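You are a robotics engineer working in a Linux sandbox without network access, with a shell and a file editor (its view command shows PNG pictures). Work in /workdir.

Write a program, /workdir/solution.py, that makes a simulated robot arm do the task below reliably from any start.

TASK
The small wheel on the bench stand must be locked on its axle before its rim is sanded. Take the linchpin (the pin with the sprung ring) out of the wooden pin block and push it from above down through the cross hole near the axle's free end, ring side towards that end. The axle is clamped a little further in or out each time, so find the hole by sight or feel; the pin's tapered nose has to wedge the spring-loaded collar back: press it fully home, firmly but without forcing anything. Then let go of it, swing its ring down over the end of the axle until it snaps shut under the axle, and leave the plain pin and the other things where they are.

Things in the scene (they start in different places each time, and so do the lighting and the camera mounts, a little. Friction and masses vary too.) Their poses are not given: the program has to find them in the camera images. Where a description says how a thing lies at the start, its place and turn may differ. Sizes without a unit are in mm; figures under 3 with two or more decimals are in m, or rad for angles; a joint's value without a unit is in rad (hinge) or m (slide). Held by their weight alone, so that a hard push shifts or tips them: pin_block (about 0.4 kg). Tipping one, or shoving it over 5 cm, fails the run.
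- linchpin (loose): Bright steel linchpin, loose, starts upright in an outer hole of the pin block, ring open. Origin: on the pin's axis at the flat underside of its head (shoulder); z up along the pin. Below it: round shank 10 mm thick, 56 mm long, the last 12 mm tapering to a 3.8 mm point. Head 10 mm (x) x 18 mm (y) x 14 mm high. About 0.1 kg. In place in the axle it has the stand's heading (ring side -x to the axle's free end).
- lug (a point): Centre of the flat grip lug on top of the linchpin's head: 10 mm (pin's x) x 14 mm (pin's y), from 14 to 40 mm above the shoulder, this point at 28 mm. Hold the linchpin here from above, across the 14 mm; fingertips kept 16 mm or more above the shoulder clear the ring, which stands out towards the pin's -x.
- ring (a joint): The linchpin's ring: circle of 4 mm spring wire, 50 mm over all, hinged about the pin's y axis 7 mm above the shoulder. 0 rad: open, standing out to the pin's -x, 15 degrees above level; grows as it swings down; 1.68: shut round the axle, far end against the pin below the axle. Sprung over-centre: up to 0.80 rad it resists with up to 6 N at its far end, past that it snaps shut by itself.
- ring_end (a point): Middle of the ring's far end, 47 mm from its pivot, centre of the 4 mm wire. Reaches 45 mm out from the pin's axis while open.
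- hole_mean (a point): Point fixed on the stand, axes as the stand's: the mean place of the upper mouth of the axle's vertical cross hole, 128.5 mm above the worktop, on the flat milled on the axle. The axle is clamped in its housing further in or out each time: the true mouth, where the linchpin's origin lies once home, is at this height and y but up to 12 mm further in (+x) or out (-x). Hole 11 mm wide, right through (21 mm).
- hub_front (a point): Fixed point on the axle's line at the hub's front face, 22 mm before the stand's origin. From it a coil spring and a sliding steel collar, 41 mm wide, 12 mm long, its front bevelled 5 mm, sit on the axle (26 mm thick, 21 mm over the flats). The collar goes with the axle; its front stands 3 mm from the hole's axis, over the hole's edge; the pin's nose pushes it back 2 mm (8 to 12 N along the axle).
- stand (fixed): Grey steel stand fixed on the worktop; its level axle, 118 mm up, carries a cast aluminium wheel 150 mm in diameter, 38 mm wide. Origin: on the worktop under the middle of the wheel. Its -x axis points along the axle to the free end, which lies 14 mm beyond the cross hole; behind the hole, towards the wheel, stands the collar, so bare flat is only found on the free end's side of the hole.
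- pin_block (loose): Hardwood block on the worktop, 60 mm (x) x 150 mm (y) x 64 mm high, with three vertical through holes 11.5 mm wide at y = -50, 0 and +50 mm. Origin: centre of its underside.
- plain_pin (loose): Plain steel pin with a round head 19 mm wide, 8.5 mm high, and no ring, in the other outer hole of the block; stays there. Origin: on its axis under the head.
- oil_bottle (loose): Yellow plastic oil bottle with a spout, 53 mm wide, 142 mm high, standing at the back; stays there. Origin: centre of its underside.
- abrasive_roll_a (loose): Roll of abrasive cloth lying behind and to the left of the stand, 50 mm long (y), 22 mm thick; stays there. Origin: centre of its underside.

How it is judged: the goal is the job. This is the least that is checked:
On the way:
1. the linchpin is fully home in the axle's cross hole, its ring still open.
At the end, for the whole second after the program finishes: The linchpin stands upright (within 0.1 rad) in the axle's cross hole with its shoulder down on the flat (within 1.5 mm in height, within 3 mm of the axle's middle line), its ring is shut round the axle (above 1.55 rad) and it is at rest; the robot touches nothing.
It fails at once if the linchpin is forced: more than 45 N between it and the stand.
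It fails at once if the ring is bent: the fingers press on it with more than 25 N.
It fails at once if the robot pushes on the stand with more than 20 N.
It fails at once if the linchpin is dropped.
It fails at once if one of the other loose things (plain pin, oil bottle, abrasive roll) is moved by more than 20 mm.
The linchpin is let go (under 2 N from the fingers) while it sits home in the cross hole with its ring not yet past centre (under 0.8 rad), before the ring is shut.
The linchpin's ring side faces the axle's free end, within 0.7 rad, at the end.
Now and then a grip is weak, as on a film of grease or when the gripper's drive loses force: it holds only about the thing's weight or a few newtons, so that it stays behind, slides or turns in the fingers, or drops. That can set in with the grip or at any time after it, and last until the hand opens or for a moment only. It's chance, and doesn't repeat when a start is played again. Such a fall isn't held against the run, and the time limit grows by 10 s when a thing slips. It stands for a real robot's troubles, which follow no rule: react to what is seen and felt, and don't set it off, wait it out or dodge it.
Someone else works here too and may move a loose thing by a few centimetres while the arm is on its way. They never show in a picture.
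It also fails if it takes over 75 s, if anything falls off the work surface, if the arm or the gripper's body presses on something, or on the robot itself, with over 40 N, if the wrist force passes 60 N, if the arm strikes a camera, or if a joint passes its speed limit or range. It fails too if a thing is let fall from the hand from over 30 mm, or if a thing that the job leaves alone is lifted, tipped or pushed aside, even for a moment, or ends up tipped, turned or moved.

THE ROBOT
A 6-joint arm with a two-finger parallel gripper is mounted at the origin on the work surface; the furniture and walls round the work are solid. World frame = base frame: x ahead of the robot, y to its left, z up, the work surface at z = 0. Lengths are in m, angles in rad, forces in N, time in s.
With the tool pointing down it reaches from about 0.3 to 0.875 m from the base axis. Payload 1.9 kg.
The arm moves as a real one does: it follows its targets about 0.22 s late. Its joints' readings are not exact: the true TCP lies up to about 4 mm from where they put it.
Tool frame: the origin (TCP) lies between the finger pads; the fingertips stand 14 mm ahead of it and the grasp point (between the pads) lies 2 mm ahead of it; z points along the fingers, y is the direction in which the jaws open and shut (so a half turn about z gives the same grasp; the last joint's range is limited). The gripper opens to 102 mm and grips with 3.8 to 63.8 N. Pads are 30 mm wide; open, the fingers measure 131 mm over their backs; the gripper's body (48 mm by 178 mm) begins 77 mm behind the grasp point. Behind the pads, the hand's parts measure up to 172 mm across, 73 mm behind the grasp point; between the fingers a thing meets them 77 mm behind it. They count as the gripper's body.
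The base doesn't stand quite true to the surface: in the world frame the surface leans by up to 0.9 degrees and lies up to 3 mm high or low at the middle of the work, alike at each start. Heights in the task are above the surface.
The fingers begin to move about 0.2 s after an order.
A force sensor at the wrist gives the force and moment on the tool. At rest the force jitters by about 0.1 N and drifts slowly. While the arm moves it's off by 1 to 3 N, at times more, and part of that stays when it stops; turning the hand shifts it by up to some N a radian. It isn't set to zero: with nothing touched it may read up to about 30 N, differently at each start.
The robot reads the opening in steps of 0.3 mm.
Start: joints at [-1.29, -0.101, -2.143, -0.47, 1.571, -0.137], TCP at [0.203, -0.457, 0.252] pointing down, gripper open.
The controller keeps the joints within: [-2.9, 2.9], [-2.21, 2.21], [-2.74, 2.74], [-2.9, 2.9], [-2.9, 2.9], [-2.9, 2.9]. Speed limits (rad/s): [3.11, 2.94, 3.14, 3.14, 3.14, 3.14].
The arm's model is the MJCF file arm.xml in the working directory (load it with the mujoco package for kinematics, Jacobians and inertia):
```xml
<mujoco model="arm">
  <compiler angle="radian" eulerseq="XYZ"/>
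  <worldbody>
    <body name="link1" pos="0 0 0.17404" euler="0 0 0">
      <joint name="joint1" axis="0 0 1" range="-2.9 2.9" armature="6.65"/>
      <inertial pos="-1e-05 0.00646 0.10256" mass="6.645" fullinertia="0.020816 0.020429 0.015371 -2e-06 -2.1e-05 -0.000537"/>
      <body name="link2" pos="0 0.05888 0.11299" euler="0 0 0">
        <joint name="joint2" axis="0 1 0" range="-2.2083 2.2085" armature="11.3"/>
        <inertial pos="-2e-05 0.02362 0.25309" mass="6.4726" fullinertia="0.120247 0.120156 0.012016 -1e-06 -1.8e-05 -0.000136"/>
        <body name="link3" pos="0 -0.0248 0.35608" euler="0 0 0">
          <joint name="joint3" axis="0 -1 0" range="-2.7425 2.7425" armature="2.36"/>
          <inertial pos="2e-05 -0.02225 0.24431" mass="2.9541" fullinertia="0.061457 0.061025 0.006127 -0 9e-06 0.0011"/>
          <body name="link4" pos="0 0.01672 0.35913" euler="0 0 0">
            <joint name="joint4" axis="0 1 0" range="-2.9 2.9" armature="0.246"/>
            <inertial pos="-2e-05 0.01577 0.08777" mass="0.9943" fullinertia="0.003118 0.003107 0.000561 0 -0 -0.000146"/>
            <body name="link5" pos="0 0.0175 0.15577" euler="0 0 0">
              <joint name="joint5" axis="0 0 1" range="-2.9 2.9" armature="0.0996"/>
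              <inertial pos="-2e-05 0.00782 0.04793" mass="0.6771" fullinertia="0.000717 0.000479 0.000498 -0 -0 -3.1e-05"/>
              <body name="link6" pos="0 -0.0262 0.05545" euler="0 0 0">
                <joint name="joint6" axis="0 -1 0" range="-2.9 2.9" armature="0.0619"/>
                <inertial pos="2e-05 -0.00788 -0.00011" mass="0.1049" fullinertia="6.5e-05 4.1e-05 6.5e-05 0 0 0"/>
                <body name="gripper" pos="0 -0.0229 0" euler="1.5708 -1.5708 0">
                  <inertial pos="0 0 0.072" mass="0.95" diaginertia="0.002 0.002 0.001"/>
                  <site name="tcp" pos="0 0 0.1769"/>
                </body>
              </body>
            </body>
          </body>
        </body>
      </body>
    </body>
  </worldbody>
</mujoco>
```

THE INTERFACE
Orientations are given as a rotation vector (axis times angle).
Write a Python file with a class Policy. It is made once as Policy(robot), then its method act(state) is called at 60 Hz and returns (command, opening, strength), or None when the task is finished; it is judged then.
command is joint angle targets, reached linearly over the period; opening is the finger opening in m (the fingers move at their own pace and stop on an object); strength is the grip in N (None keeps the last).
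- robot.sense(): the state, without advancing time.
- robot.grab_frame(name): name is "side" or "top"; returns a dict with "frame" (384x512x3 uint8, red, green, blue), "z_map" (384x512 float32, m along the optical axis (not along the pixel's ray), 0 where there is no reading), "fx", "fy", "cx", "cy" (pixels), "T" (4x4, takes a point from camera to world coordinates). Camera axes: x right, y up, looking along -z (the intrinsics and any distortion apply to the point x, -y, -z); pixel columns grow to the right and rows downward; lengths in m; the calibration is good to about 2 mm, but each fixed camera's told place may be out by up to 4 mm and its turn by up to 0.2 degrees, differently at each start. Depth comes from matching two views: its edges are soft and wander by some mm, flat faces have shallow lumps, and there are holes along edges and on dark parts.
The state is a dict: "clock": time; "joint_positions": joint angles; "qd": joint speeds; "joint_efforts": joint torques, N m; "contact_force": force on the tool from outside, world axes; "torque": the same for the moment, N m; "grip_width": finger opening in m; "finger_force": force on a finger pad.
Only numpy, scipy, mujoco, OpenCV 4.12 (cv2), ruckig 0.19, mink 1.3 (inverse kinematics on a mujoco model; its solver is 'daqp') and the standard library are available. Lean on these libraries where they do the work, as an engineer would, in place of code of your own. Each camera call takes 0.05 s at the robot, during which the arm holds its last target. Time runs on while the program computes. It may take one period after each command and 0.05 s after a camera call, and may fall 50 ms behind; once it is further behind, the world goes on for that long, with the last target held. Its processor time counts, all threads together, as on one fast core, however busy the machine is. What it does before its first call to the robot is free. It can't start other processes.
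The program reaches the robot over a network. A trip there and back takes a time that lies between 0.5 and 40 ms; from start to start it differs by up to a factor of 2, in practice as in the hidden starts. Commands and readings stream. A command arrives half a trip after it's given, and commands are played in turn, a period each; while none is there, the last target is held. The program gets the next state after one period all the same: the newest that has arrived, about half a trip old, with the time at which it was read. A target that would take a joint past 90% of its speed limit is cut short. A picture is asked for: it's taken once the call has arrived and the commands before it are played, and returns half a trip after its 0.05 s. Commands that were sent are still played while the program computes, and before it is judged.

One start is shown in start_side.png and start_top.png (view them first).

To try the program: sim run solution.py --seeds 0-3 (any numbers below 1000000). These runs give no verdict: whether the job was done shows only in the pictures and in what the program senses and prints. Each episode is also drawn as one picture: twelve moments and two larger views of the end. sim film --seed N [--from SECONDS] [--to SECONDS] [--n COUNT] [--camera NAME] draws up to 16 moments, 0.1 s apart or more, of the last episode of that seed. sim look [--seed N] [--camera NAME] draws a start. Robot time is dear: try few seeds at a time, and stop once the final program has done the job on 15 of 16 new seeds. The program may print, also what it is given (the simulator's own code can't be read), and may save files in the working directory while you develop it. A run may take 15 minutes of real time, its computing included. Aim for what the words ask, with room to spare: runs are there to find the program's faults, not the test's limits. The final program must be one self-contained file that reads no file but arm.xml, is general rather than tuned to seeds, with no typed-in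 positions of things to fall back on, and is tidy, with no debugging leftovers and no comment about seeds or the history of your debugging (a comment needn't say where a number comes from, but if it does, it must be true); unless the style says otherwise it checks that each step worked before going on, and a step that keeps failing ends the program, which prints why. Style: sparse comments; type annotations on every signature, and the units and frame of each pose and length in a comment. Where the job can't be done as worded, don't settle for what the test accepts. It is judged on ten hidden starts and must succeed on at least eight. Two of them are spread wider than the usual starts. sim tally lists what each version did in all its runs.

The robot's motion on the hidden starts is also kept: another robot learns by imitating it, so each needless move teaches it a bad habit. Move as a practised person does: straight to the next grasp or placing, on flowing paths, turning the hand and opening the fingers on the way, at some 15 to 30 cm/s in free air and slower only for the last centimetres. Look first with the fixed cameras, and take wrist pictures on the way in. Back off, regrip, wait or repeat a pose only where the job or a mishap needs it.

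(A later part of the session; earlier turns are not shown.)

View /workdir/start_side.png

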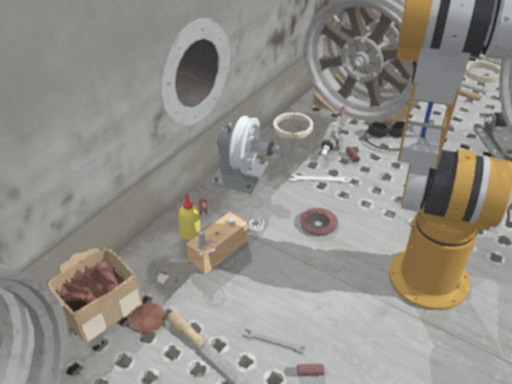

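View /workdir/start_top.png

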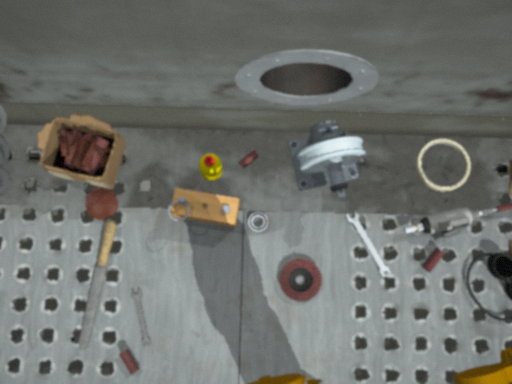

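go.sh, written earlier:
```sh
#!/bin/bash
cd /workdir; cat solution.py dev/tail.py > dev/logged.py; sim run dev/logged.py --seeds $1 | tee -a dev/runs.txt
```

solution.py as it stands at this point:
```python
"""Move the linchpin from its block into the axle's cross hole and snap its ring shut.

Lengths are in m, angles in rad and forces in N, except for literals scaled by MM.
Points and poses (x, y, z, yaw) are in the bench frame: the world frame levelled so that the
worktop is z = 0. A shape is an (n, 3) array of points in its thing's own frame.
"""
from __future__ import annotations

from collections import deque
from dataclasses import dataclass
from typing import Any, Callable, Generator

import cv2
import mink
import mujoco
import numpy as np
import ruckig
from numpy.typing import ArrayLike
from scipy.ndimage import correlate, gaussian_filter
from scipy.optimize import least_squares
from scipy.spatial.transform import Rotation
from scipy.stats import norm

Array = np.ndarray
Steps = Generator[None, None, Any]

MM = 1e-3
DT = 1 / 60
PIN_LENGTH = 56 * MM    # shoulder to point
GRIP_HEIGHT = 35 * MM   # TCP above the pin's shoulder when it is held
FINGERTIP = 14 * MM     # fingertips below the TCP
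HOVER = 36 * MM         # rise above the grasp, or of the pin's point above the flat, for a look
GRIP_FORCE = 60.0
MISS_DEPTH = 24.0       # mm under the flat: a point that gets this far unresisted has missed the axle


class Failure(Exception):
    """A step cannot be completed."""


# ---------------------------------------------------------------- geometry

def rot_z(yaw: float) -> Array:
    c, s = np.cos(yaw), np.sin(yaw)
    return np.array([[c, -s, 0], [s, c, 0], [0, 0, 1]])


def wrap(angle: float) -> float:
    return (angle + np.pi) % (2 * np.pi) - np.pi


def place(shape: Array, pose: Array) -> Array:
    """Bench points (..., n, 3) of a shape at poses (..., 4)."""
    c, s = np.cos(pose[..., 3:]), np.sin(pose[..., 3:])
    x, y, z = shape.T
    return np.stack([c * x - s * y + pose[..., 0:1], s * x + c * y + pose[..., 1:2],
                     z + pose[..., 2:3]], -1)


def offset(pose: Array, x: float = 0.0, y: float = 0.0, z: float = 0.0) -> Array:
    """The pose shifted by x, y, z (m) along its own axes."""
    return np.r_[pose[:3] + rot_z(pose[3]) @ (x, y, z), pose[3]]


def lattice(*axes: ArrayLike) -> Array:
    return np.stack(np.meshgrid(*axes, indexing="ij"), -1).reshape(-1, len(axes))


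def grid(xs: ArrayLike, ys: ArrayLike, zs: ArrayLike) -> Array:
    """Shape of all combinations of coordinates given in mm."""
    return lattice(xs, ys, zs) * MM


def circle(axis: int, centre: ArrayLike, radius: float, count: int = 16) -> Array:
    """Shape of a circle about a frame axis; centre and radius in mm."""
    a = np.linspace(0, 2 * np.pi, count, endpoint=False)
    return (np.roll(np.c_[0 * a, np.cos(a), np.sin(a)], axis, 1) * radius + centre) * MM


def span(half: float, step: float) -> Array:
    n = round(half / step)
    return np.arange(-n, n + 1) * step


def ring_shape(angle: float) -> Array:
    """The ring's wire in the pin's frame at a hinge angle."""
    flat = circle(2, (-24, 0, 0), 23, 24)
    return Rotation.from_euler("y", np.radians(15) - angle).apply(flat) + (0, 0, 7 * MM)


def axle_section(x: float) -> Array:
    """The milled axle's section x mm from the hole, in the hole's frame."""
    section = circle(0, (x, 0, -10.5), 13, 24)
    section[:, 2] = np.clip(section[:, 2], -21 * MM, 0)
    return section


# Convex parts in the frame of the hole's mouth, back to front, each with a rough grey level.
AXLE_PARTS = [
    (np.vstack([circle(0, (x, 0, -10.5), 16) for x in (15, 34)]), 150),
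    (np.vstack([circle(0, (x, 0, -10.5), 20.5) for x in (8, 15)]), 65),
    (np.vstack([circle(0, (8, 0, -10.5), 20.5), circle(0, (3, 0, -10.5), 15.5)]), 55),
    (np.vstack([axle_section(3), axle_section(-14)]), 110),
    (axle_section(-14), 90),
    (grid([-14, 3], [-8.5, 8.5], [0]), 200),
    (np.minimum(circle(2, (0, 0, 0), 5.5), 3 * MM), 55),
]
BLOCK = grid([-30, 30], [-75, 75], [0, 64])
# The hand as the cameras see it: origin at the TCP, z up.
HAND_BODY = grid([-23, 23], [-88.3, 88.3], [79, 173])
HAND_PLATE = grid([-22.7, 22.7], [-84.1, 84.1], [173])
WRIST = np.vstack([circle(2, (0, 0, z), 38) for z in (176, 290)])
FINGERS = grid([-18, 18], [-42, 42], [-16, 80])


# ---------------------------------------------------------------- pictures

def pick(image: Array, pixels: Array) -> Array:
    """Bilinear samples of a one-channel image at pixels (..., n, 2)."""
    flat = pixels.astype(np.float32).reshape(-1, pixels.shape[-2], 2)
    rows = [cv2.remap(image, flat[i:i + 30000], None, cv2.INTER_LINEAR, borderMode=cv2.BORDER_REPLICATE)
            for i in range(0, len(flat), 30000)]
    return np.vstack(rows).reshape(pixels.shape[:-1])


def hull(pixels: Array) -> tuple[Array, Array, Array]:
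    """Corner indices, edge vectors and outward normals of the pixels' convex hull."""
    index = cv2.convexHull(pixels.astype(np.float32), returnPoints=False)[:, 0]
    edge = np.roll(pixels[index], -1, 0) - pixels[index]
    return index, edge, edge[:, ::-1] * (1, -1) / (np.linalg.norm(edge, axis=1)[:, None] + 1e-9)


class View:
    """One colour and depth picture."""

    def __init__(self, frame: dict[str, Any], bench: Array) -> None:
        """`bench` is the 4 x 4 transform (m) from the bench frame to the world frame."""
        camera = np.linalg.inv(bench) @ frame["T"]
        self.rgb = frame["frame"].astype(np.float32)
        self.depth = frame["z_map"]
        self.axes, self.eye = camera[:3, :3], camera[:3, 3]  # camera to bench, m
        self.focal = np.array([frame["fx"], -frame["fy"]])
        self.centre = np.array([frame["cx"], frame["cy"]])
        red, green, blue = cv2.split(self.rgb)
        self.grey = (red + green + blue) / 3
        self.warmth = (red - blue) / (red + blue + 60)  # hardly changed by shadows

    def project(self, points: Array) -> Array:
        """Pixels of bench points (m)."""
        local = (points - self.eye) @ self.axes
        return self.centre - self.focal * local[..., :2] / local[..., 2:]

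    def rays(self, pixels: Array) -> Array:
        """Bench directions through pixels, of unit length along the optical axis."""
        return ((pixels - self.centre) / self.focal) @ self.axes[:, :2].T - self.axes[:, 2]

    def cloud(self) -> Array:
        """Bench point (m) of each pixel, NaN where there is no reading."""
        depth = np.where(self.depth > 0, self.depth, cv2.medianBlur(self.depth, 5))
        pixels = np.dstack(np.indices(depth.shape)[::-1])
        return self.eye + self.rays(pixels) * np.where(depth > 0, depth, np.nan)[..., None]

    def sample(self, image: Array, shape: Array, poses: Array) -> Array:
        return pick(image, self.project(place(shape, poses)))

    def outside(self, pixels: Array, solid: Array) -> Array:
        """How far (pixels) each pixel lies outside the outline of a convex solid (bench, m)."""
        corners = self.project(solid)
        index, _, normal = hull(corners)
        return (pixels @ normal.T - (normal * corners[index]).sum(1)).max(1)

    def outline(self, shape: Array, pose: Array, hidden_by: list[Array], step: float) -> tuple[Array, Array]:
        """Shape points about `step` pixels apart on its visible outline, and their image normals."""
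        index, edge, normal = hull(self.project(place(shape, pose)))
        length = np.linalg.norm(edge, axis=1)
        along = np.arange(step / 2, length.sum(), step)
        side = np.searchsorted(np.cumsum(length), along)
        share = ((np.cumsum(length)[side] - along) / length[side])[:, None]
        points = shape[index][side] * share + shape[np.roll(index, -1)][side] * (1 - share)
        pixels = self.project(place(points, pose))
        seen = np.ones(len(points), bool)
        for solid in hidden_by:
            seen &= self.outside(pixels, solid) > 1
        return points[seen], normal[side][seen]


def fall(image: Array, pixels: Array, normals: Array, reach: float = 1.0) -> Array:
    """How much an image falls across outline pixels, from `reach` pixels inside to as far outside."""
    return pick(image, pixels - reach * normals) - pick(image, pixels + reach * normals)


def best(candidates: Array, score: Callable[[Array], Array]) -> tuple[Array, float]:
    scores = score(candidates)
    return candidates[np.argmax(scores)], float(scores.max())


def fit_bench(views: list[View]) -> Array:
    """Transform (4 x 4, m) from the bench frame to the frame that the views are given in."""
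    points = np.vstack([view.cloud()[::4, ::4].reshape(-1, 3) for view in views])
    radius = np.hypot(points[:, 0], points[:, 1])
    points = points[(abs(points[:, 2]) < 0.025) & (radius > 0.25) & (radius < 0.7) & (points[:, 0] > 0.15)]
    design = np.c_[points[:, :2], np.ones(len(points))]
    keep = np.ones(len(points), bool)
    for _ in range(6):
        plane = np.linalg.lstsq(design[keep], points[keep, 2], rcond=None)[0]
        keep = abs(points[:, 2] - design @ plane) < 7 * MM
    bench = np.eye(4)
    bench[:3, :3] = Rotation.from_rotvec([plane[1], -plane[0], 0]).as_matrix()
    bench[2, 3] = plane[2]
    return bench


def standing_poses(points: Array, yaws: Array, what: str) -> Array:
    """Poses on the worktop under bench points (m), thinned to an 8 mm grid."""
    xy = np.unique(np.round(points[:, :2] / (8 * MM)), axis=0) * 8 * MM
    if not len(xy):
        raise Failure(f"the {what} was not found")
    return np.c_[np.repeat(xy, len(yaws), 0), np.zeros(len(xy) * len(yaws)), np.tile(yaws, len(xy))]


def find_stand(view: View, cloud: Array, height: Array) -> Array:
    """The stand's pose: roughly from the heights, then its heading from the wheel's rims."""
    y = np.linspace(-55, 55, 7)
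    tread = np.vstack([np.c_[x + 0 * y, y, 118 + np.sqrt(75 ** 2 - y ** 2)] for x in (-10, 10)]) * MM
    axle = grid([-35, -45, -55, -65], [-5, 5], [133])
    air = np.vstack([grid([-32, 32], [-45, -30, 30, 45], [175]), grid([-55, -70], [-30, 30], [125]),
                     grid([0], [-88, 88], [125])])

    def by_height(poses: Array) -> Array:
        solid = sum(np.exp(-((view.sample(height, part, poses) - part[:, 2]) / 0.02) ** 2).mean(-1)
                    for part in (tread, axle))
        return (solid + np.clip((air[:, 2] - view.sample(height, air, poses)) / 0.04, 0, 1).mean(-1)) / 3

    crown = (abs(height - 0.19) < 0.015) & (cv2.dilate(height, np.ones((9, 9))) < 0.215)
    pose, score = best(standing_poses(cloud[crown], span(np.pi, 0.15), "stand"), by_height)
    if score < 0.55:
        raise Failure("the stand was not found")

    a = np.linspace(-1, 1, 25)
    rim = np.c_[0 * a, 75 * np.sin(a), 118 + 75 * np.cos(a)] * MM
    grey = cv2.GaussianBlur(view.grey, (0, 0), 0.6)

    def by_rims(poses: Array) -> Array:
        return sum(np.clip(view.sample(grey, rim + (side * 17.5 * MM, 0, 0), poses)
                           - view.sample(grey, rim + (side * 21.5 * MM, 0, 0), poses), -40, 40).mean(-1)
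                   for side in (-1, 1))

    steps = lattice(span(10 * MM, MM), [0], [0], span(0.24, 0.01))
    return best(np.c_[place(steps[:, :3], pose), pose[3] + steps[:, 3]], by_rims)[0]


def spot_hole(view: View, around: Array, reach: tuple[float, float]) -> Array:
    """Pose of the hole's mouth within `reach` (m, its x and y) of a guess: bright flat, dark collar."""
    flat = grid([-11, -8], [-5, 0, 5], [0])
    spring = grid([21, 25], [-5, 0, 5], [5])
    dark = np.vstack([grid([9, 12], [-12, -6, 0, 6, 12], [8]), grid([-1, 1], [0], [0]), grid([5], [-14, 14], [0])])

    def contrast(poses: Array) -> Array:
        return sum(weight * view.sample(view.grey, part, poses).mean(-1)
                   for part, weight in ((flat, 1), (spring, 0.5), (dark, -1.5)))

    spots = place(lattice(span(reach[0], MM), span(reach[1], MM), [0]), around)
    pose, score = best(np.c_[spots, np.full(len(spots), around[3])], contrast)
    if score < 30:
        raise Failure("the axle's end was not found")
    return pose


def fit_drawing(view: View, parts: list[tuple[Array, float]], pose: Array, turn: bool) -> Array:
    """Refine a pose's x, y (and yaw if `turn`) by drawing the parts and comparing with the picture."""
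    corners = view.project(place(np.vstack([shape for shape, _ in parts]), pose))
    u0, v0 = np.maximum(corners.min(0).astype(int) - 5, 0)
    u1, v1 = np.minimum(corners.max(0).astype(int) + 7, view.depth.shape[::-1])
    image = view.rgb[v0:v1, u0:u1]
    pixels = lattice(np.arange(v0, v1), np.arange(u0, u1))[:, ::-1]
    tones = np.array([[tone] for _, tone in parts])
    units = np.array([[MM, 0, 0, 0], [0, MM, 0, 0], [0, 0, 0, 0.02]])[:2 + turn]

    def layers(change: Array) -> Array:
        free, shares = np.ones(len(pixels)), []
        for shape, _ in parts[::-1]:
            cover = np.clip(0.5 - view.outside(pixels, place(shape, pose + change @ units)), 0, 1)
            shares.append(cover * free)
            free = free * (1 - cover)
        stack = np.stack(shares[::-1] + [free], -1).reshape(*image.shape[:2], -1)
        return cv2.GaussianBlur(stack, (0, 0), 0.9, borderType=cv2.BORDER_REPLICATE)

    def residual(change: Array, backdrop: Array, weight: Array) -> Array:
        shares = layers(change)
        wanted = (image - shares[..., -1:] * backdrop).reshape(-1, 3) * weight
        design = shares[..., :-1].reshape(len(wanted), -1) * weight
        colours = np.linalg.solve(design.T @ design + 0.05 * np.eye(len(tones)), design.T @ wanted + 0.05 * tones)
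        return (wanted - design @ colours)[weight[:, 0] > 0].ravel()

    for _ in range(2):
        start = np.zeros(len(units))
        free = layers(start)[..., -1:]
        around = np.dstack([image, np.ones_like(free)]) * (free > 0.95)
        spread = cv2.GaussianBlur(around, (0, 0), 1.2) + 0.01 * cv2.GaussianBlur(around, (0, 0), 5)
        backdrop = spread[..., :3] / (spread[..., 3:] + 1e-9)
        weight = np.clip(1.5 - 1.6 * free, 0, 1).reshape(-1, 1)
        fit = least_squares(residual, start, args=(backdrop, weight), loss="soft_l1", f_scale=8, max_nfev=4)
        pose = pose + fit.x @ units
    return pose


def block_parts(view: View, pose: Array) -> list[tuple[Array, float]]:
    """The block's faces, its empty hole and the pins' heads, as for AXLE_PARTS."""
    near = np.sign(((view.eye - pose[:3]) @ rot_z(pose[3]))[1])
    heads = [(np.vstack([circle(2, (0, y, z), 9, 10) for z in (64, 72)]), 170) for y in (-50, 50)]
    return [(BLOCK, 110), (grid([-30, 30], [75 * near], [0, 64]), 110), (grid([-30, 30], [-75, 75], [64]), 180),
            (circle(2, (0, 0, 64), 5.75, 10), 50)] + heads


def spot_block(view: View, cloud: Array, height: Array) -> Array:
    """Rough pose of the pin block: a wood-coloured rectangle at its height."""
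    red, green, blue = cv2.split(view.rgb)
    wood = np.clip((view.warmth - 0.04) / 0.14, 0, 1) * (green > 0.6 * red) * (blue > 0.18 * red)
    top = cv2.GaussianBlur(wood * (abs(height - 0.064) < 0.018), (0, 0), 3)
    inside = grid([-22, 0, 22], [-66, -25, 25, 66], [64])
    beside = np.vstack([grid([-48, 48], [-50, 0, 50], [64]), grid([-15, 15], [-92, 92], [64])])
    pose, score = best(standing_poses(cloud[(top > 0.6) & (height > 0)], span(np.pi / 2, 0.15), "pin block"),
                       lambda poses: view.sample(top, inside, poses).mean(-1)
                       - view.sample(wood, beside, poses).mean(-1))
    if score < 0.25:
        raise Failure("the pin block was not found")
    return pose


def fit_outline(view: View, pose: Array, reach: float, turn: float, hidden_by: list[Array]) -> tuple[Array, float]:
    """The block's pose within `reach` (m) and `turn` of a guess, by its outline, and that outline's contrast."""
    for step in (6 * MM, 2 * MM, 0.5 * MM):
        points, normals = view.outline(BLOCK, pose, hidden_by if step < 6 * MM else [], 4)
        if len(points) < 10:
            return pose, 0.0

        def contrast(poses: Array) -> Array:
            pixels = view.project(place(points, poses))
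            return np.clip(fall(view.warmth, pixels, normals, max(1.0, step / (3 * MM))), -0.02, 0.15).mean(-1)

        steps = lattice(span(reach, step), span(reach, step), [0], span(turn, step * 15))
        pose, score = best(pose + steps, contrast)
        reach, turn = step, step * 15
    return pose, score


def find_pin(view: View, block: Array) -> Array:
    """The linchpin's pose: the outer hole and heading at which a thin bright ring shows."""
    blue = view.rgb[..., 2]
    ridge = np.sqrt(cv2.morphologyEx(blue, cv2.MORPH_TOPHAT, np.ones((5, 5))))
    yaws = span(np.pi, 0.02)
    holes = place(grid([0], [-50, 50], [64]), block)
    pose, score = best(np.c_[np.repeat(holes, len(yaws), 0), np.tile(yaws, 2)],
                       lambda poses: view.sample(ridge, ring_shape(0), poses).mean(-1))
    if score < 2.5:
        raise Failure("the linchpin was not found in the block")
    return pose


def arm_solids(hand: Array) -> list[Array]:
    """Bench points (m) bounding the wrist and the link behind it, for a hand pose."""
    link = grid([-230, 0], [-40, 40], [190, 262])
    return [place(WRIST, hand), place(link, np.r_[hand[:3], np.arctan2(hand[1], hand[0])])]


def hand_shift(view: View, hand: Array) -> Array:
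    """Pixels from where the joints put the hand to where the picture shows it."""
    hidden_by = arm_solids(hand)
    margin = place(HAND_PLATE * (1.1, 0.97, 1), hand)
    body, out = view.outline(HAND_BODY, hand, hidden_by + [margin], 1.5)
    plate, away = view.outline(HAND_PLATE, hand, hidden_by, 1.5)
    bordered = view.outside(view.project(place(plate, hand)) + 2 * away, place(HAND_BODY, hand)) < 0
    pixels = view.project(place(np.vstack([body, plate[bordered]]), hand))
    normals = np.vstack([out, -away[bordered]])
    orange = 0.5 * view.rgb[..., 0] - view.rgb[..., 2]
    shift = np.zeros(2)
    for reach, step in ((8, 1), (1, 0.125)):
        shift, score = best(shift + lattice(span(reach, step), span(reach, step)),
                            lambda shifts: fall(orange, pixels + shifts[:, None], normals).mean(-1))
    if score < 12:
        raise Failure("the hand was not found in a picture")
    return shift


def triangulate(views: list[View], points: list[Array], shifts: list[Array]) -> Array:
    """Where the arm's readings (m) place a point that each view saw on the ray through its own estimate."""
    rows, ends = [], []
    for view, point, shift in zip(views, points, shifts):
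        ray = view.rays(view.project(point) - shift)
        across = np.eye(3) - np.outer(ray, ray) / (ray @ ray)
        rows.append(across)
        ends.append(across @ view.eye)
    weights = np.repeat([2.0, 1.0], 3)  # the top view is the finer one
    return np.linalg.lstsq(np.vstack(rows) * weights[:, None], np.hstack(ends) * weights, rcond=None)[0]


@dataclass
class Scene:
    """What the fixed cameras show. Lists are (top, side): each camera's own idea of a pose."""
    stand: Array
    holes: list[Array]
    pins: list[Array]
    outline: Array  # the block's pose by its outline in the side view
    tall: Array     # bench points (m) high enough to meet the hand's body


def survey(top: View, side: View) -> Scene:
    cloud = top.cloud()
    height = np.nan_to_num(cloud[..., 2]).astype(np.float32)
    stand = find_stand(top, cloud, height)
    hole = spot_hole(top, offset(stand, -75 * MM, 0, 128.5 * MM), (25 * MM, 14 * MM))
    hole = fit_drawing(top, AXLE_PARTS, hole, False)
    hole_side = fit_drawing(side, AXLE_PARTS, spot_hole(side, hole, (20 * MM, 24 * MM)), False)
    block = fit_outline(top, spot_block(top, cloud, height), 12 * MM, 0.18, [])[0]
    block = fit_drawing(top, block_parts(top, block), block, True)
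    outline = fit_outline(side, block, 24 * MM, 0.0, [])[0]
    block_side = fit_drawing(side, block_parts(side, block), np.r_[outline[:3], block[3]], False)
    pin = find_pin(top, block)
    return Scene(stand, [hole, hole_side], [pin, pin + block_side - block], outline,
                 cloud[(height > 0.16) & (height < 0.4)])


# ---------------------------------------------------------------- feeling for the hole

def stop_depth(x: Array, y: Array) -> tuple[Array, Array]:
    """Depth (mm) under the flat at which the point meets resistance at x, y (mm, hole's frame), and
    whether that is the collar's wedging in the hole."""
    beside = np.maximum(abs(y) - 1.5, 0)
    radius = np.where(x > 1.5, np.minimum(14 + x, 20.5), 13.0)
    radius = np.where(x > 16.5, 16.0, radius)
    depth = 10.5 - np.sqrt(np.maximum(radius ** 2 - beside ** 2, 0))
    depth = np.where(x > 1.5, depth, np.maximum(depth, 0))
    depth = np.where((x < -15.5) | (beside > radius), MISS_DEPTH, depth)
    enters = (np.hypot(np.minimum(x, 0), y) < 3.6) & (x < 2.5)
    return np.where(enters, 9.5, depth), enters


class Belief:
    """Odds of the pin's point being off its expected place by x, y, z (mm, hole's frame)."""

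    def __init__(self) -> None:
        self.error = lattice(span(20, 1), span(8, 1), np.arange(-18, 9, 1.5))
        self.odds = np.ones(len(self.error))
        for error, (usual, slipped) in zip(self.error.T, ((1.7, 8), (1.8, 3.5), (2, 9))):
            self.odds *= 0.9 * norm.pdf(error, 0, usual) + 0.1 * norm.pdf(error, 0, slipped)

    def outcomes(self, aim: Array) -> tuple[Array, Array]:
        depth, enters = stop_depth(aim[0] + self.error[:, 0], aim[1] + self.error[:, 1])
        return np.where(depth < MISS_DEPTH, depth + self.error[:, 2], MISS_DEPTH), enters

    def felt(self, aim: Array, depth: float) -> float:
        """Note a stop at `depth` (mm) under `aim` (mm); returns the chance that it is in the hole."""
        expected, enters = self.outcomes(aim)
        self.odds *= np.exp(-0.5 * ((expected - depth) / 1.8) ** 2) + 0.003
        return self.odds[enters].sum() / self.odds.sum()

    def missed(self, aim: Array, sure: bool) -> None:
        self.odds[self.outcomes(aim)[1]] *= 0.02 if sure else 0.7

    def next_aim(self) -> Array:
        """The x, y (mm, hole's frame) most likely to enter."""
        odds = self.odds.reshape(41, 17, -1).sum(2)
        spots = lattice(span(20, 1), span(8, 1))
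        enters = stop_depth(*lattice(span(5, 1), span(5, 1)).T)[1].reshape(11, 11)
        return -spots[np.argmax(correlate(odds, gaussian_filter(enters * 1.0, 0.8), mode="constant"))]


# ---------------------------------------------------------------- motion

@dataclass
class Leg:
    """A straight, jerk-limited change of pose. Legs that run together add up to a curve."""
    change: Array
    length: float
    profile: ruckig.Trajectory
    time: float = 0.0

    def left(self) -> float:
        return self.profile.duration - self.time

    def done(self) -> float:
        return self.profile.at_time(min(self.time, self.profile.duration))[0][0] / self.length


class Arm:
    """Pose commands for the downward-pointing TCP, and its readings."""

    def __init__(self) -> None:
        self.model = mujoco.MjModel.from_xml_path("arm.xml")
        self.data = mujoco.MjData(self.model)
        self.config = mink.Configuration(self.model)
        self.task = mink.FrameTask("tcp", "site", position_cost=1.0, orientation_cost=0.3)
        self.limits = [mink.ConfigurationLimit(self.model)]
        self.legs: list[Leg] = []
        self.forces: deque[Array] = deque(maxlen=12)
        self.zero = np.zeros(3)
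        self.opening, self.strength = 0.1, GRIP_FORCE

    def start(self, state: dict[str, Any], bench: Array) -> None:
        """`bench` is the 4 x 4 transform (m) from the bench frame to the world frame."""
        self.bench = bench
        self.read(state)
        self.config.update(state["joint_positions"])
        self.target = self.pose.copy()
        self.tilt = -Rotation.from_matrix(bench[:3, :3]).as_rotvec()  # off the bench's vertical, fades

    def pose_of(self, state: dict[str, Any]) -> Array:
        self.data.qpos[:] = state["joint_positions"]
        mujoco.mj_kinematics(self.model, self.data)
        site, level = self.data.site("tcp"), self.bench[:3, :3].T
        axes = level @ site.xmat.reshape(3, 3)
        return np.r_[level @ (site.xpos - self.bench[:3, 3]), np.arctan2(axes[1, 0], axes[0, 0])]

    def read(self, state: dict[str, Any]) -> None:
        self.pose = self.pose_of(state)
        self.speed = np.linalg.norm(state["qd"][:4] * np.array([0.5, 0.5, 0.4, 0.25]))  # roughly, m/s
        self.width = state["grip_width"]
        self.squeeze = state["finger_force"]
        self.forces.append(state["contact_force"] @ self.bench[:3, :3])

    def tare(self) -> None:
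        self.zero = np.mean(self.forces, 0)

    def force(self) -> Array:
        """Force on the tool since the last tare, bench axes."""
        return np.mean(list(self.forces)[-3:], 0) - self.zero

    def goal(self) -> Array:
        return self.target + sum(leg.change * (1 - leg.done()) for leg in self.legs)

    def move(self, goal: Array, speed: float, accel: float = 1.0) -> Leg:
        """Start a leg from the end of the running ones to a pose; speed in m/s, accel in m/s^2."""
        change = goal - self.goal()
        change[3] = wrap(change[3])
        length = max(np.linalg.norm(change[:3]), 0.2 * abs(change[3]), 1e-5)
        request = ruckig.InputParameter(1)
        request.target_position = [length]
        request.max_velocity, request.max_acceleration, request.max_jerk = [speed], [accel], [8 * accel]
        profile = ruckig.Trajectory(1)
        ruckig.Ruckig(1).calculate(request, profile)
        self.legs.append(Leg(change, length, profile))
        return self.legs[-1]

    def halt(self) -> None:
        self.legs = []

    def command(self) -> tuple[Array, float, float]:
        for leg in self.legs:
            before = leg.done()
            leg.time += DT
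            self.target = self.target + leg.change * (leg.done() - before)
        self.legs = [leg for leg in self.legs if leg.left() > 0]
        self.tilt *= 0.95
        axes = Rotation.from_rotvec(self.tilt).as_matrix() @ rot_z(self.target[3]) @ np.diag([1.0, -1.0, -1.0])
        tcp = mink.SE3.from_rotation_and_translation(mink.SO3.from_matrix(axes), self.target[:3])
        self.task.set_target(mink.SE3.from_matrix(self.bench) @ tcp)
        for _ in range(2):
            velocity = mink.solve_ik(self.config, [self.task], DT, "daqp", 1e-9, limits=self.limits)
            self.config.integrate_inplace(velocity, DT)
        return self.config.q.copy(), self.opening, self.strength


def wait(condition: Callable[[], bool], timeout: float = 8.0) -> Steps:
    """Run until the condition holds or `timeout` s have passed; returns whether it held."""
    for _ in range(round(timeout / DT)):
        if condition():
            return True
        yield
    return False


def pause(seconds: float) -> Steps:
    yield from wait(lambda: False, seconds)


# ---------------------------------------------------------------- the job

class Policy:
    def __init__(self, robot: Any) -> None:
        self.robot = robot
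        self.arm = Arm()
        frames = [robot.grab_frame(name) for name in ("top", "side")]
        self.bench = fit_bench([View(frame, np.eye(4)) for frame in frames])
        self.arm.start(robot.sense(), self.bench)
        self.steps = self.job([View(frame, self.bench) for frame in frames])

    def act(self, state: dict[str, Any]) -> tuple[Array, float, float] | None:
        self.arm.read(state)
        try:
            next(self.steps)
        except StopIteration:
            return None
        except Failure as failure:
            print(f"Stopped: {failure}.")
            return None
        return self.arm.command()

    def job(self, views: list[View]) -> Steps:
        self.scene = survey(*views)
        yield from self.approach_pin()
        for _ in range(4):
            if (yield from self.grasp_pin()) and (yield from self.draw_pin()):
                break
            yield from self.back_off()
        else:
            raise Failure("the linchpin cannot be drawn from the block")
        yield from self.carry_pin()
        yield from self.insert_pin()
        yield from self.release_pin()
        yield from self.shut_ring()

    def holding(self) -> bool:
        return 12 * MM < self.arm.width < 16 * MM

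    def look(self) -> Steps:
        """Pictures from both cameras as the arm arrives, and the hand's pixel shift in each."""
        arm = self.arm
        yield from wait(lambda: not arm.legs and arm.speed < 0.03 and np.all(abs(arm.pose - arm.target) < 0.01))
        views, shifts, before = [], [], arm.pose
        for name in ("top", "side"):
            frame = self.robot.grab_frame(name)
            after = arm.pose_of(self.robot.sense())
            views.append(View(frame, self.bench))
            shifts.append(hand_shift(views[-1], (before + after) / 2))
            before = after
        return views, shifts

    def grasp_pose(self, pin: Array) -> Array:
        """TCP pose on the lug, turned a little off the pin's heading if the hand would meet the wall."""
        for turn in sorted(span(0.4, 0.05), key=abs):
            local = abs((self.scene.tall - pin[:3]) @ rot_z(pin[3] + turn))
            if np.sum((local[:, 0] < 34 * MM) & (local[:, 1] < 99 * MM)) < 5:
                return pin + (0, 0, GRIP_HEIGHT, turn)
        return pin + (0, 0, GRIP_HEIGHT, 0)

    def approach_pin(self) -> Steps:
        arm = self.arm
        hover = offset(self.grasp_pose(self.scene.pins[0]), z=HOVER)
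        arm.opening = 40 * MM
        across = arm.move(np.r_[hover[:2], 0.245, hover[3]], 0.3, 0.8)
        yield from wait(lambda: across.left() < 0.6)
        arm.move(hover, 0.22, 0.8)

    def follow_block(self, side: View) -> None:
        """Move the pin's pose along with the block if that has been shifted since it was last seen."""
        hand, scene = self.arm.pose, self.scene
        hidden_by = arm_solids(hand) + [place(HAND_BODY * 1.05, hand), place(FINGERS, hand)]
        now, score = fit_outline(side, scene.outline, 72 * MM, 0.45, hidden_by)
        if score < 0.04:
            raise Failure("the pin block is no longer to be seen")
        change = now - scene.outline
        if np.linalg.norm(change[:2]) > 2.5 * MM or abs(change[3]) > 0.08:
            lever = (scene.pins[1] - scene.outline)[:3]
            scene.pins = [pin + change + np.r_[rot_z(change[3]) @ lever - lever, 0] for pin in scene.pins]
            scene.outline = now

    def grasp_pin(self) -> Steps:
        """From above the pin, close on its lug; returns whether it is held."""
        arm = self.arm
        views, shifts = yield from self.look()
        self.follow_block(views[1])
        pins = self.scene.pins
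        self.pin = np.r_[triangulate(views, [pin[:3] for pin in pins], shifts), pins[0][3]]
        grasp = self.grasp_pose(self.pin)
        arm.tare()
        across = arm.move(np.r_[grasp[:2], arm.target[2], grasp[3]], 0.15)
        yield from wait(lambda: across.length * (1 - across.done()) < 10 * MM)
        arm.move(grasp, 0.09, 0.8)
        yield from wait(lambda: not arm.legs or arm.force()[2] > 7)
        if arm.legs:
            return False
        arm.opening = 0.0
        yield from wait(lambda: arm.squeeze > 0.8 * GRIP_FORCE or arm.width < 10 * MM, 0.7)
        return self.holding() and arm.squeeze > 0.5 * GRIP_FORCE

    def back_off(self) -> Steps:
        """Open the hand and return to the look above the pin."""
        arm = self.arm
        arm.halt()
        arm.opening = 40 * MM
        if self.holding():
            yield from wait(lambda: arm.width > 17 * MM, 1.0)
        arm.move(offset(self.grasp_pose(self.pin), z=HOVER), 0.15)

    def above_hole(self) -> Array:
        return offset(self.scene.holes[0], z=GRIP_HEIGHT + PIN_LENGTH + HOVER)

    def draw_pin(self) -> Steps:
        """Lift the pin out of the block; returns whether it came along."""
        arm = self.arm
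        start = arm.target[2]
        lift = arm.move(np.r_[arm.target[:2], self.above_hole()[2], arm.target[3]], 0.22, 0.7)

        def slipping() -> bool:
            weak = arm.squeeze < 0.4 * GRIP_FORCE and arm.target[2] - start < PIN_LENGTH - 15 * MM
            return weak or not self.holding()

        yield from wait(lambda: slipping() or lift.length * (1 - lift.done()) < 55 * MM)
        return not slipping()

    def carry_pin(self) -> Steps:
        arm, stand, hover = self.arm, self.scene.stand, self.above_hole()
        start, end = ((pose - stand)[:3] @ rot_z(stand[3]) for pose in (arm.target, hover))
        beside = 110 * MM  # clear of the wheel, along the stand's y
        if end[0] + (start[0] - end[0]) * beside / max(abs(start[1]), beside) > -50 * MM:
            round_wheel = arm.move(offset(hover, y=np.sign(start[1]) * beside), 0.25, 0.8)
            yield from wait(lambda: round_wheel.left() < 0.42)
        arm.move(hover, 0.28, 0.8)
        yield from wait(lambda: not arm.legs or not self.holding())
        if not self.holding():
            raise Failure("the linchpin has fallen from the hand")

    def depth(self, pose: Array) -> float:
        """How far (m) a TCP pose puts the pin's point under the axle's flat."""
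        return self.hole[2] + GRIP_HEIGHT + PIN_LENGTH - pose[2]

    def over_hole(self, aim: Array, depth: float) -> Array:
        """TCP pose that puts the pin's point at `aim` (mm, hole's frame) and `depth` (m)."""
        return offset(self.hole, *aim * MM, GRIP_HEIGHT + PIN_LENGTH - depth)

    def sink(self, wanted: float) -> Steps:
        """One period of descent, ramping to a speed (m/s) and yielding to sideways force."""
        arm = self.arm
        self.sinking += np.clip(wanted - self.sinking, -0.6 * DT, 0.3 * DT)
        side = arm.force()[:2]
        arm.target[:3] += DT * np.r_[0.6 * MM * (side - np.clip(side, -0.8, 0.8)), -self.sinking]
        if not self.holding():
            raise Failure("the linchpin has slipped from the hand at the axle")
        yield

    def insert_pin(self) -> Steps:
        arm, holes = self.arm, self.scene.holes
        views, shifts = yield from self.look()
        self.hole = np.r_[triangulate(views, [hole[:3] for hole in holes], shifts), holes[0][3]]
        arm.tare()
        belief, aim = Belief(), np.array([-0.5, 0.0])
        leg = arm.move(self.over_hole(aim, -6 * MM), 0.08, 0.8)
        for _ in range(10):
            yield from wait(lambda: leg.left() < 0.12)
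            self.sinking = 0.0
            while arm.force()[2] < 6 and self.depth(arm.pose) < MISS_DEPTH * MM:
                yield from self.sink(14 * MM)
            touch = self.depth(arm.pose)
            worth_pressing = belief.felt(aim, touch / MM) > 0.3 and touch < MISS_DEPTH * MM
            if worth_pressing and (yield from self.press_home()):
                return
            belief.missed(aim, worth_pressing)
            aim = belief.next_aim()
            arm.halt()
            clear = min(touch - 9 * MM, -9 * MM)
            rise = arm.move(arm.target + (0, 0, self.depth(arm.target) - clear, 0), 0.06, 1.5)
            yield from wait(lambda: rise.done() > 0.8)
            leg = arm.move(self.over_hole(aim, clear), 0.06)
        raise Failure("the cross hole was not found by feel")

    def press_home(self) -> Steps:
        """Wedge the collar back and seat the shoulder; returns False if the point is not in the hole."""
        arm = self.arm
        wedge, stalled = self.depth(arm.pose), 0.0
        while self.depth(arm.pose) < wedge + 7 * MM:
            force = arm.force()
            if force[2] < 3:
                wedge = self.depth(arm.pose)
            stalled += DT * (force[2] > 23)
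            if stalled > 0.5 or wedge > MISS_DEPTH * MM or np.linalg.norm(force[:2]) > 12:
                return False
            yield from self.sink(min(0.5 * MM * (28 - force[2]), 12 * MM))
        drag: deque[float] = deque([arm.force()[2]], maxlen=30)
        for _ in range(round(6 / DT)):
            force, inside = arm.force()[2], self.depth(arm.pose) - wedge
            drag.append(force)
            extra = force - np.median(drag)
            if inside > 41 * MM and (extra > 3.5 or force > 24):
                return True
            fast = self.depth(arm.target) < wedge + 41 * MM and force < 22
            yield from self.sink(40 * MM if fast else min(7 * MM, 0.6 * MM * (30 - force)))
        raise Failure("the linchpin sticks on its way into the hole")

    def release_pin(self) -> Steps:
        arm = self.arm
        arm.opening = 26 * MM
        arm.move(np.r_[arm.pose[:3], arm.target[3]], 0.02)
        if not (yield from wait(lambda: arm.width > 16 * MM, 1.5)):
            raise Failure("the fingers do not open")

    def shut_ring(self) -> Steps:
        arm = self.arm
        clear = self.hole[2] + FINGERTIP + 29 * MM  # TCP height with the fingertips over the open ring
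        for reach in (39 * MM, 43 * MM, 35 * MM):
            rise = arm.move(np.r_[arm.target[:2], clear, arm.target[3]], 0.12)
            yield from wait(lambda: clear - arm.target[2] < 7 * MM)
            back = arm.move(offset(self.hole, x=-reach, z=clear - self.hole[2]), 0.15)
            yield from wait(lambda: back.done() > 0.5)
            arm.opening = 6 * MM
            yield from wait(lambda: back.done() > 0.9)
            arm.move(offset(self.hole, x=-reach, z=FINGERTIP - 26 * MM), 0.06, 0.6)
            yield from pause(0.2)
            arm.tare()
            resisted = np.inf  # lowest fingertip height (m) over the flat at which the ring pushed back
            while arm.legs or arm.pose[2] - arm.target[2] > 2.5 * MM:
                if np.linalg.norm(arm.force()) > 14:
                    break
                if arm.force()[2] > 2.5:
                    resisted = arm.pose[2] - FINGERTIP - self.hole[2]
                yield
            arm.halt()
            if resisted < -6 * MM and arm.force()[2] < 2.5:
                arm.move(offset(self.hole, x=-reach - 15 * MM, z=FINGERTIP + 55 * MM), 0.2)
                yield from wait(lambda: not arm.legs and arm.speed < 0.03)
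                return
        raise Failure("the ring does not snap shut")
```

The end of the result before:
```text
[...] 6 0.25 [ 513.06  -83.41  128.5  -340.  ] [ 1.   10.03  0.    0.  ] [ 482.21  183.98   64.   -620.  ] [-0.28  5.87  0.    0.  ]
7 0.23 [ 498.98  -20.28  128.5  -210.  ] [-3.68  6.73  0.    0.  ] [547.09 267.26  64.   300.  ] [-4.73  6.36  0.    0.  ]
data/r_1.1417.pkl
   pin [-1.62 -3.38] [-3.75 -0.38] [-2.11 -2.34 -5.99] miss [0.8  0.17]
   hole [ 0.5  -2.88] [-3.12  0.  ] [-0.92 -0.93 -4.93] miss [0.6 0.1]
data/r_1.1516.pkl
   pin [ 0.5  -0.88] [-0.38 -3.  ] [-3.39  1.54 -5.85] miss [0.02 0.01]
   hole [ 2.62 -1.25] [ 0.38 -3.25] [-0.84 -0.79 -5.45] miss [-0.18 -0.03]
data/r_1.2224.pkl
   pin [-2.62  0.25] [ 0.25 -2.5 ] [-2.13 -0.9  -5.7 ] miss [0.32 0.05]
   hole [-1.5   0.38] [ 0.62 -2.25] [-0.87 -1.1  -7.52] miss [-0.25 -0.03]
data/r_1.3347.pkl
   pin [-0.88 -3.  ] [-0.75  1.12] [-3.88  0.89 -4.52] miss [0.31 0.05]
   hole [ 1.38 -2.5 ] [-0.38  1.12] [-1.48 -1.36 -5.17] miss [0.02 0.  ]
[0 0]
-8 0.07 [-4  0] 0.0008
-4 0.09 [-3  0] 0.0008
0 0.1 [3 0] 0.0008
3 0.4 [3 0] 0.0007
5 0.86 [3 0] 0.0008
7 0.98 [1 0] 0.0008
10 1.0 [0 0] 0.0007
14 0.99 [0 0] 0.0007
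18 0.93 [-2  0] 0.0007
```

```bash
cd /workdir; sed -i 's/\[79, 173\])/[80, 174])/; s/84.1\], \[173\])/84.1], [174])/; s/np.where(enters, 9.5, depth)/np.where(enters, 10.0, depth)/' solution.py
cat > dev/summ.py <<'E'
import sys; sys.path.insert(0,'.')
from solution import *
import pickle
np.set_printoptions(precision=1,suppress=True,linewidth=220,floatmode='fixed')
import re
txt=open('dev/runs.txt').read(); runs=re.findall(r'seed (\d+): ran \(([\d.]+) s(?:(?!seed \d+: ran).)*?FILE (\S+)',txt,re.S)[-int(sys.argv[1]):]
for sd,T,fn in runs:
    log,pics,ex=pickle.load(open(fn,'rb')); o=f'{sd:>3} {T} {fn[-10:-4]}'
    R=rot_z(ex['pin'][3]); g=[l for l in log if l[1]['finger_force']>40 and 'draw' in l[0]]
    if g: o+=f" yawp {ex['pin'][3]:5.2f} Fclose {np.mean([l[4] for l in g[2:9]],0)@R}"
    if 'hole' in ex:
        h=ex['hole'];R=rot_z(h[3]); I=[l for l in log if 'press' in l[0]]; r=[l for l in log if 'release' in l[0]]
        if I: o+=f" yawh {h[3]:5.2f} touch {(h[2]+.091-I[0][3][2])*1e3:4.1f} Flat {np.max([abs(l[4]@R) for l in I],0)} tp {I[-1][1]['clock']-I[0][1]['clock']:.1f}"
        if r: o+=f" seat {(r[0][3]-h)[:3]@R*1e3} pk {max(np.linalg.norm(l[4]) for l in r):.0f}"
        s=[(l[3][2]-h[2]-.014)*1e3 for l in log if 'shut' in l[0] and l[1]['finger_force']>.8 and l[1]['grip_width']<.01]
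        if s: o+=f" ring {s[0]:.0f}..{s[-1]:.0f}"
    print(o)
E
dev/go.sh 4-11; python dev/summ.py 8
```

```text
seed 4: ran (19.08 s, 0.34 s of it while the program computed)
  peaks (forces smoothed over 0.04 s; joint_speed as a share of its limit): {'wrist_N': 31.56, 'joint_speed': 0.27}
  printed:
    0.1 approach_pin w=101.9 ff=0 | 3.8 grasp_pin w=39.9 ff=0 | 5.1 draw_pin w=13.6 ff=60 | 5.3 back_off w=13.8 ff=15 | 6.2 grasp_pin w=39.9 ff=0 | 7.3 draw_pin w=13.6 ff=60 | 8.1 carry_pin w=13.6 ff=60 | 9.7 insert_pin w=13.6 ff=60 | 10.4 insert_pin/sink w=13.6 ff=60 | 11.9 insert_pin/press_home/sink w=13.6 ff=60 | 14.7 release_pin w=13.6 ff=60 | 15.0 shut_ring w=18.4 ff=0 | 17.7  w=5.9 ff=0 | FILE /workdir/data/r_1.2091.pkl
seed 5: ran (17.62 s, 0.37 s of it while the program computed)
  peaks (forces smoothed over 0.04 s; joint_speed as a share of its limit): {'wrist_N': 25.61, 'joint_speed': 0.31}
  printed:
    0.1 approach_pin w=101.9 ff=0 | 4.3 grasp_pin w=39.9 ff=0 | 5.6 draw_pin w=13.6 ff=60 | 6.3 carry_pin w=13.6 ff=60 | 8.4 insert_pin w=13.6 ff=60 | 9.2 insert_pin/sink w=13.6 ff=60 | 10.6 insert_pin/press_home/sink w=13.6 ff=60 | 13.3 release_pin w=13.6 ff=60 | 13.5 shut_ring w=18.4 ff=0 | 16.2  w=5.9 ff=0 | FILE /workdir/data/r_1.1888.pkl
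seed 6: ran (16.92 s, 0.33 s of it while the program computed)
  peaks (forces smoothed over 0.04 s; joint_speed as a share of its limit): {'wrist_N': 30.02, 'joint_speed': 0.3}
  printed:
    0.1 approach_pin w=101.9 ff=0 | 4.0 grasp_pin w=39.9 ff=0 | 5.3 draw_pin w=13.6 ff=60 | 6.0 carry_pin w=13.6 ff=60 | 8.0 insert_pin w=13.6 ff=60 | 8.8 insert_pin/sink w=13.6 ff=60 | 10.1 insert_pin/press_home/sink w=13.6 ff=60 | 12.6 release_pin w=13.6 ff=60 | 12.9 shut_ring w=18.4 ff=0 | 15.5  w=5.9 ff=0 | FILE /workdir/data/r_1.0053.pkl
seed 7: ran (16.77 s, 0.34 s of it while the program computed)
  peaks (forces smoothed over 0.04 s; joint_speed as a share of its limit): {'wrist_N': 28.3, 'joint_speed': 0.26}
  printed:
    0.1 approach_pin w=101.9 ff=0 | 4.1 grasp_pin w=39.9 ff=0 | 5.4 draw_pin w=13.6 ff=60 | 6.1 carry_pin w=13.6 ff=60 | 7.8 insert_pin w=13.6 ff=60 | 8.5 insert_pin/sink w=13.6 ff=60 | 9.9 insert_pin/press_home/sink w=13.6 ff=60 | 12.5 release_pin w=13.6 ff=60 | 12.7 shut_ring w=18.4 ff=0 | 15.3  w=5.9 ff=0 | FILE /workdir/data/r_1.3240.pkl
seed 8: ran (17.18 s, 0.38 s of it while the program computed)
  peaks (forces smoothed over 0.04 s; joint_speed as a share of its limit): {'wrist_N': 28.61, 'joint_speed': 0.29}
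  printed:
    0.2 approach_pin w=101.9 ff=0 | 4.3 grasp_pin w=39.9 ff=0 | 5.5 draw_pin w=13.6 ff=60 | 6.3 carry_pin w=13.6 ff=60 | 8.1 insert_pin w=13.6 ff=60 | 8.8 insert_pin/sink w=13.6 ff=60 | 10.3 insert_pin/press_home/sink w=13.6 ff=60 | 12.8 release_pin w=13.6 ff=60 | 13.1 shut_ring w=18.4 ff=0 | 15.8  w=5.9 ff=0 | FILE /workdir/data/r_1.2617.pkl
seed 9: ran (17.99 s, 0.36 s of it while the program computed)
  peaks (forces smoothed over 0.04 s; joint_speed as a share of its limit): {'wrist_N': 29.55, 'joint_speed': 0.3}
  printed:
    0.2 approach_pin w=101.9 ff=0 | 4.2 grasp_pin w=39.9 ff=0 | 5.4 draw_pin w=13.6 ff=60 | 6.1 carry_pin w=13.6 ff=60 | 8.5 insert_pin w=13.6 ff=60 | 9.1 insert_pin/sink w=13.6 ff=60 | 10.8 insert_pin/press_home/sink w=13.6 ff=60 | 13.6 release_pin w=13.6 ff=60 | 13.8 shut_ring w=18.4 ff=0 | 16.6  w=5.9 ff=0 | FILE /workdir/data/r_1.1260.pkl
seed 10: ran (17.4 s, 0.28 s of it while the program computed)
  peaks (forces smoothed over 0.04 s; joint_speed as a share of its limit): {'wrist_N': 18.04, 'joint_speed': 0.25}
  printed:
    0.1 approach_pin w=101.9 ff=0 | 4.0 grasp_pin w=39.9 ff=0 | 5.2 draw_pin w=13.6 ff=60 | 5.9 carry_pin w=13.8 ff=33 | 7.9 insert_pin w=13.8 ff=33 | 8.6 insert_pin/sink w=13.8 ff=33 | 10.4 insert_pin/press_home/sink w=13.8 ff=34 | 12.9 release_pin w=13.8 ff=34 | 13.2 shut_ring w=18.7 ff=0 | 16.0  w=5.9 ff=0 | FILE /workdir/data/r_1.1760.pkl
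seed 11: ran (16.39 s, 0.32 s of it while the program computed)
  peaks (forces smoothed over 0.04 s; joint_speed as a share of its limit): {'wrist_N': 29.71, 'joint_speed': 0.26}
  printed:
    0.1 approach_pin w=101.9 ff=0 | 4.0 grasp_pin w=39.9 ff=0 | 5.2 draw_pin w=13.6 ff=60 | 5.9 carry_pin w=13.6 ff=60 | 7.3 insert_pin w=13.6 ff=60 | 8.0 insert_pin/sink w=13.6 ff=60 | 9.5 insert_pin/press_home/sink w=13.6 ff=60 | 12.0 release_pin w=13.6 ff=60 | 12.3 shut_ring w=18.4 ff=0 | 15.0  w=5.9 ff=0 | FILE /workdir/data/r_1.1760.pkl
seed 4 drawn, picture: /workdir/pics/film_25_4.png
seed 5 drawn, picture: /workdir/pics/film_25_5.png
seed 6 drawn, picture: /workdir/pics/film_25_6.png
seed 7 drawn, picture: /workdir/pics/film_25_7.png
seed 8 drawn, picture: /workdir/pics/film_25_8.png
seed 9 drawn, picture: /workdir/pics/film_25_9.png
seed 10 drawn, picture: /workdir/pics/film_25_10.png
seed 11 drawn, picture: /workdir/pics/film_25_11.png
8 run
  4 19.08 1.2091 yawp -0.62 Fclose [-1.4 -0.2  2.8] yawh -0.34 touch 10.9 Flat [ 4.9  3.2 16.1] tp 2.8 seat [ 0.2  0.7 34.4] pk 33 ring 23..-11
  5 17.62 1.1888 yawp -0.68 Fclose [ 0.2 -1.5  2.3] yawh -0.16 touch  9.6 Flat [ 5.1  3.9 12.5] tp 2.7 seat [-0.7  0.9 35.0] pk 28 ring 25..-8
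  6 16.92 1.0053 yawp  0.14 Fclose [-1.6 -0.7  3.3] yawh -0.10 touch  8.4 Flat [ 4.5  2.0 12.9] tp 2.5 seat [-1.0  0.4 37.4] pk 31 ring 24..-9
  7 16.77 1.3240 yawp  0.30 Fclose [-1.8 -0.1  3.3] yawh -0.21 touch  9.6 Flat [ 2.8  2.1 13.0] tp 2.5 seat [ 0.5 -0.5 36.2] pk 30 ring 23..-10
  8 17.18 1.2617 yawp  0.06 Fclose [-1.2 -0.8  3.5] yawh  0.25 touch 11.6 Flat [ 4.7  1.6 15.9] tp 2.5 seat [ 0.3 -0.3 34.4] pk 30 ring 22..-11
  9 17.99 1.1260 yawp -0.34 Fclose [-0.7 -1.1  2.9] yawh  0.23 touch 13.5 Flat [ 3.2  3.2 16.3] tp 2.7 seat [ 1.6 -1.1 31.9] pk 31 ring 18..-15
 10 17.4 1.1760 yawp -0.34 Fclose [-1.7 -0.7  3.5] yawh -0.35 touch 11.0 Flat [ 4.9  1.0 13.2] tp 2.5 seat [-0.7 -0.1 34.9] pk 31 ring 22..-11
 11 16.39 1.1760 yawp -0.34 Fclose [-1.7 -0.7  3.5] yawh -0.35 touch 11.0 Flat [ 4.9  1.0 13.2] tp 2.5 seat [-0.7 -0.1 34.9] pk 31 ring 22..-11
```

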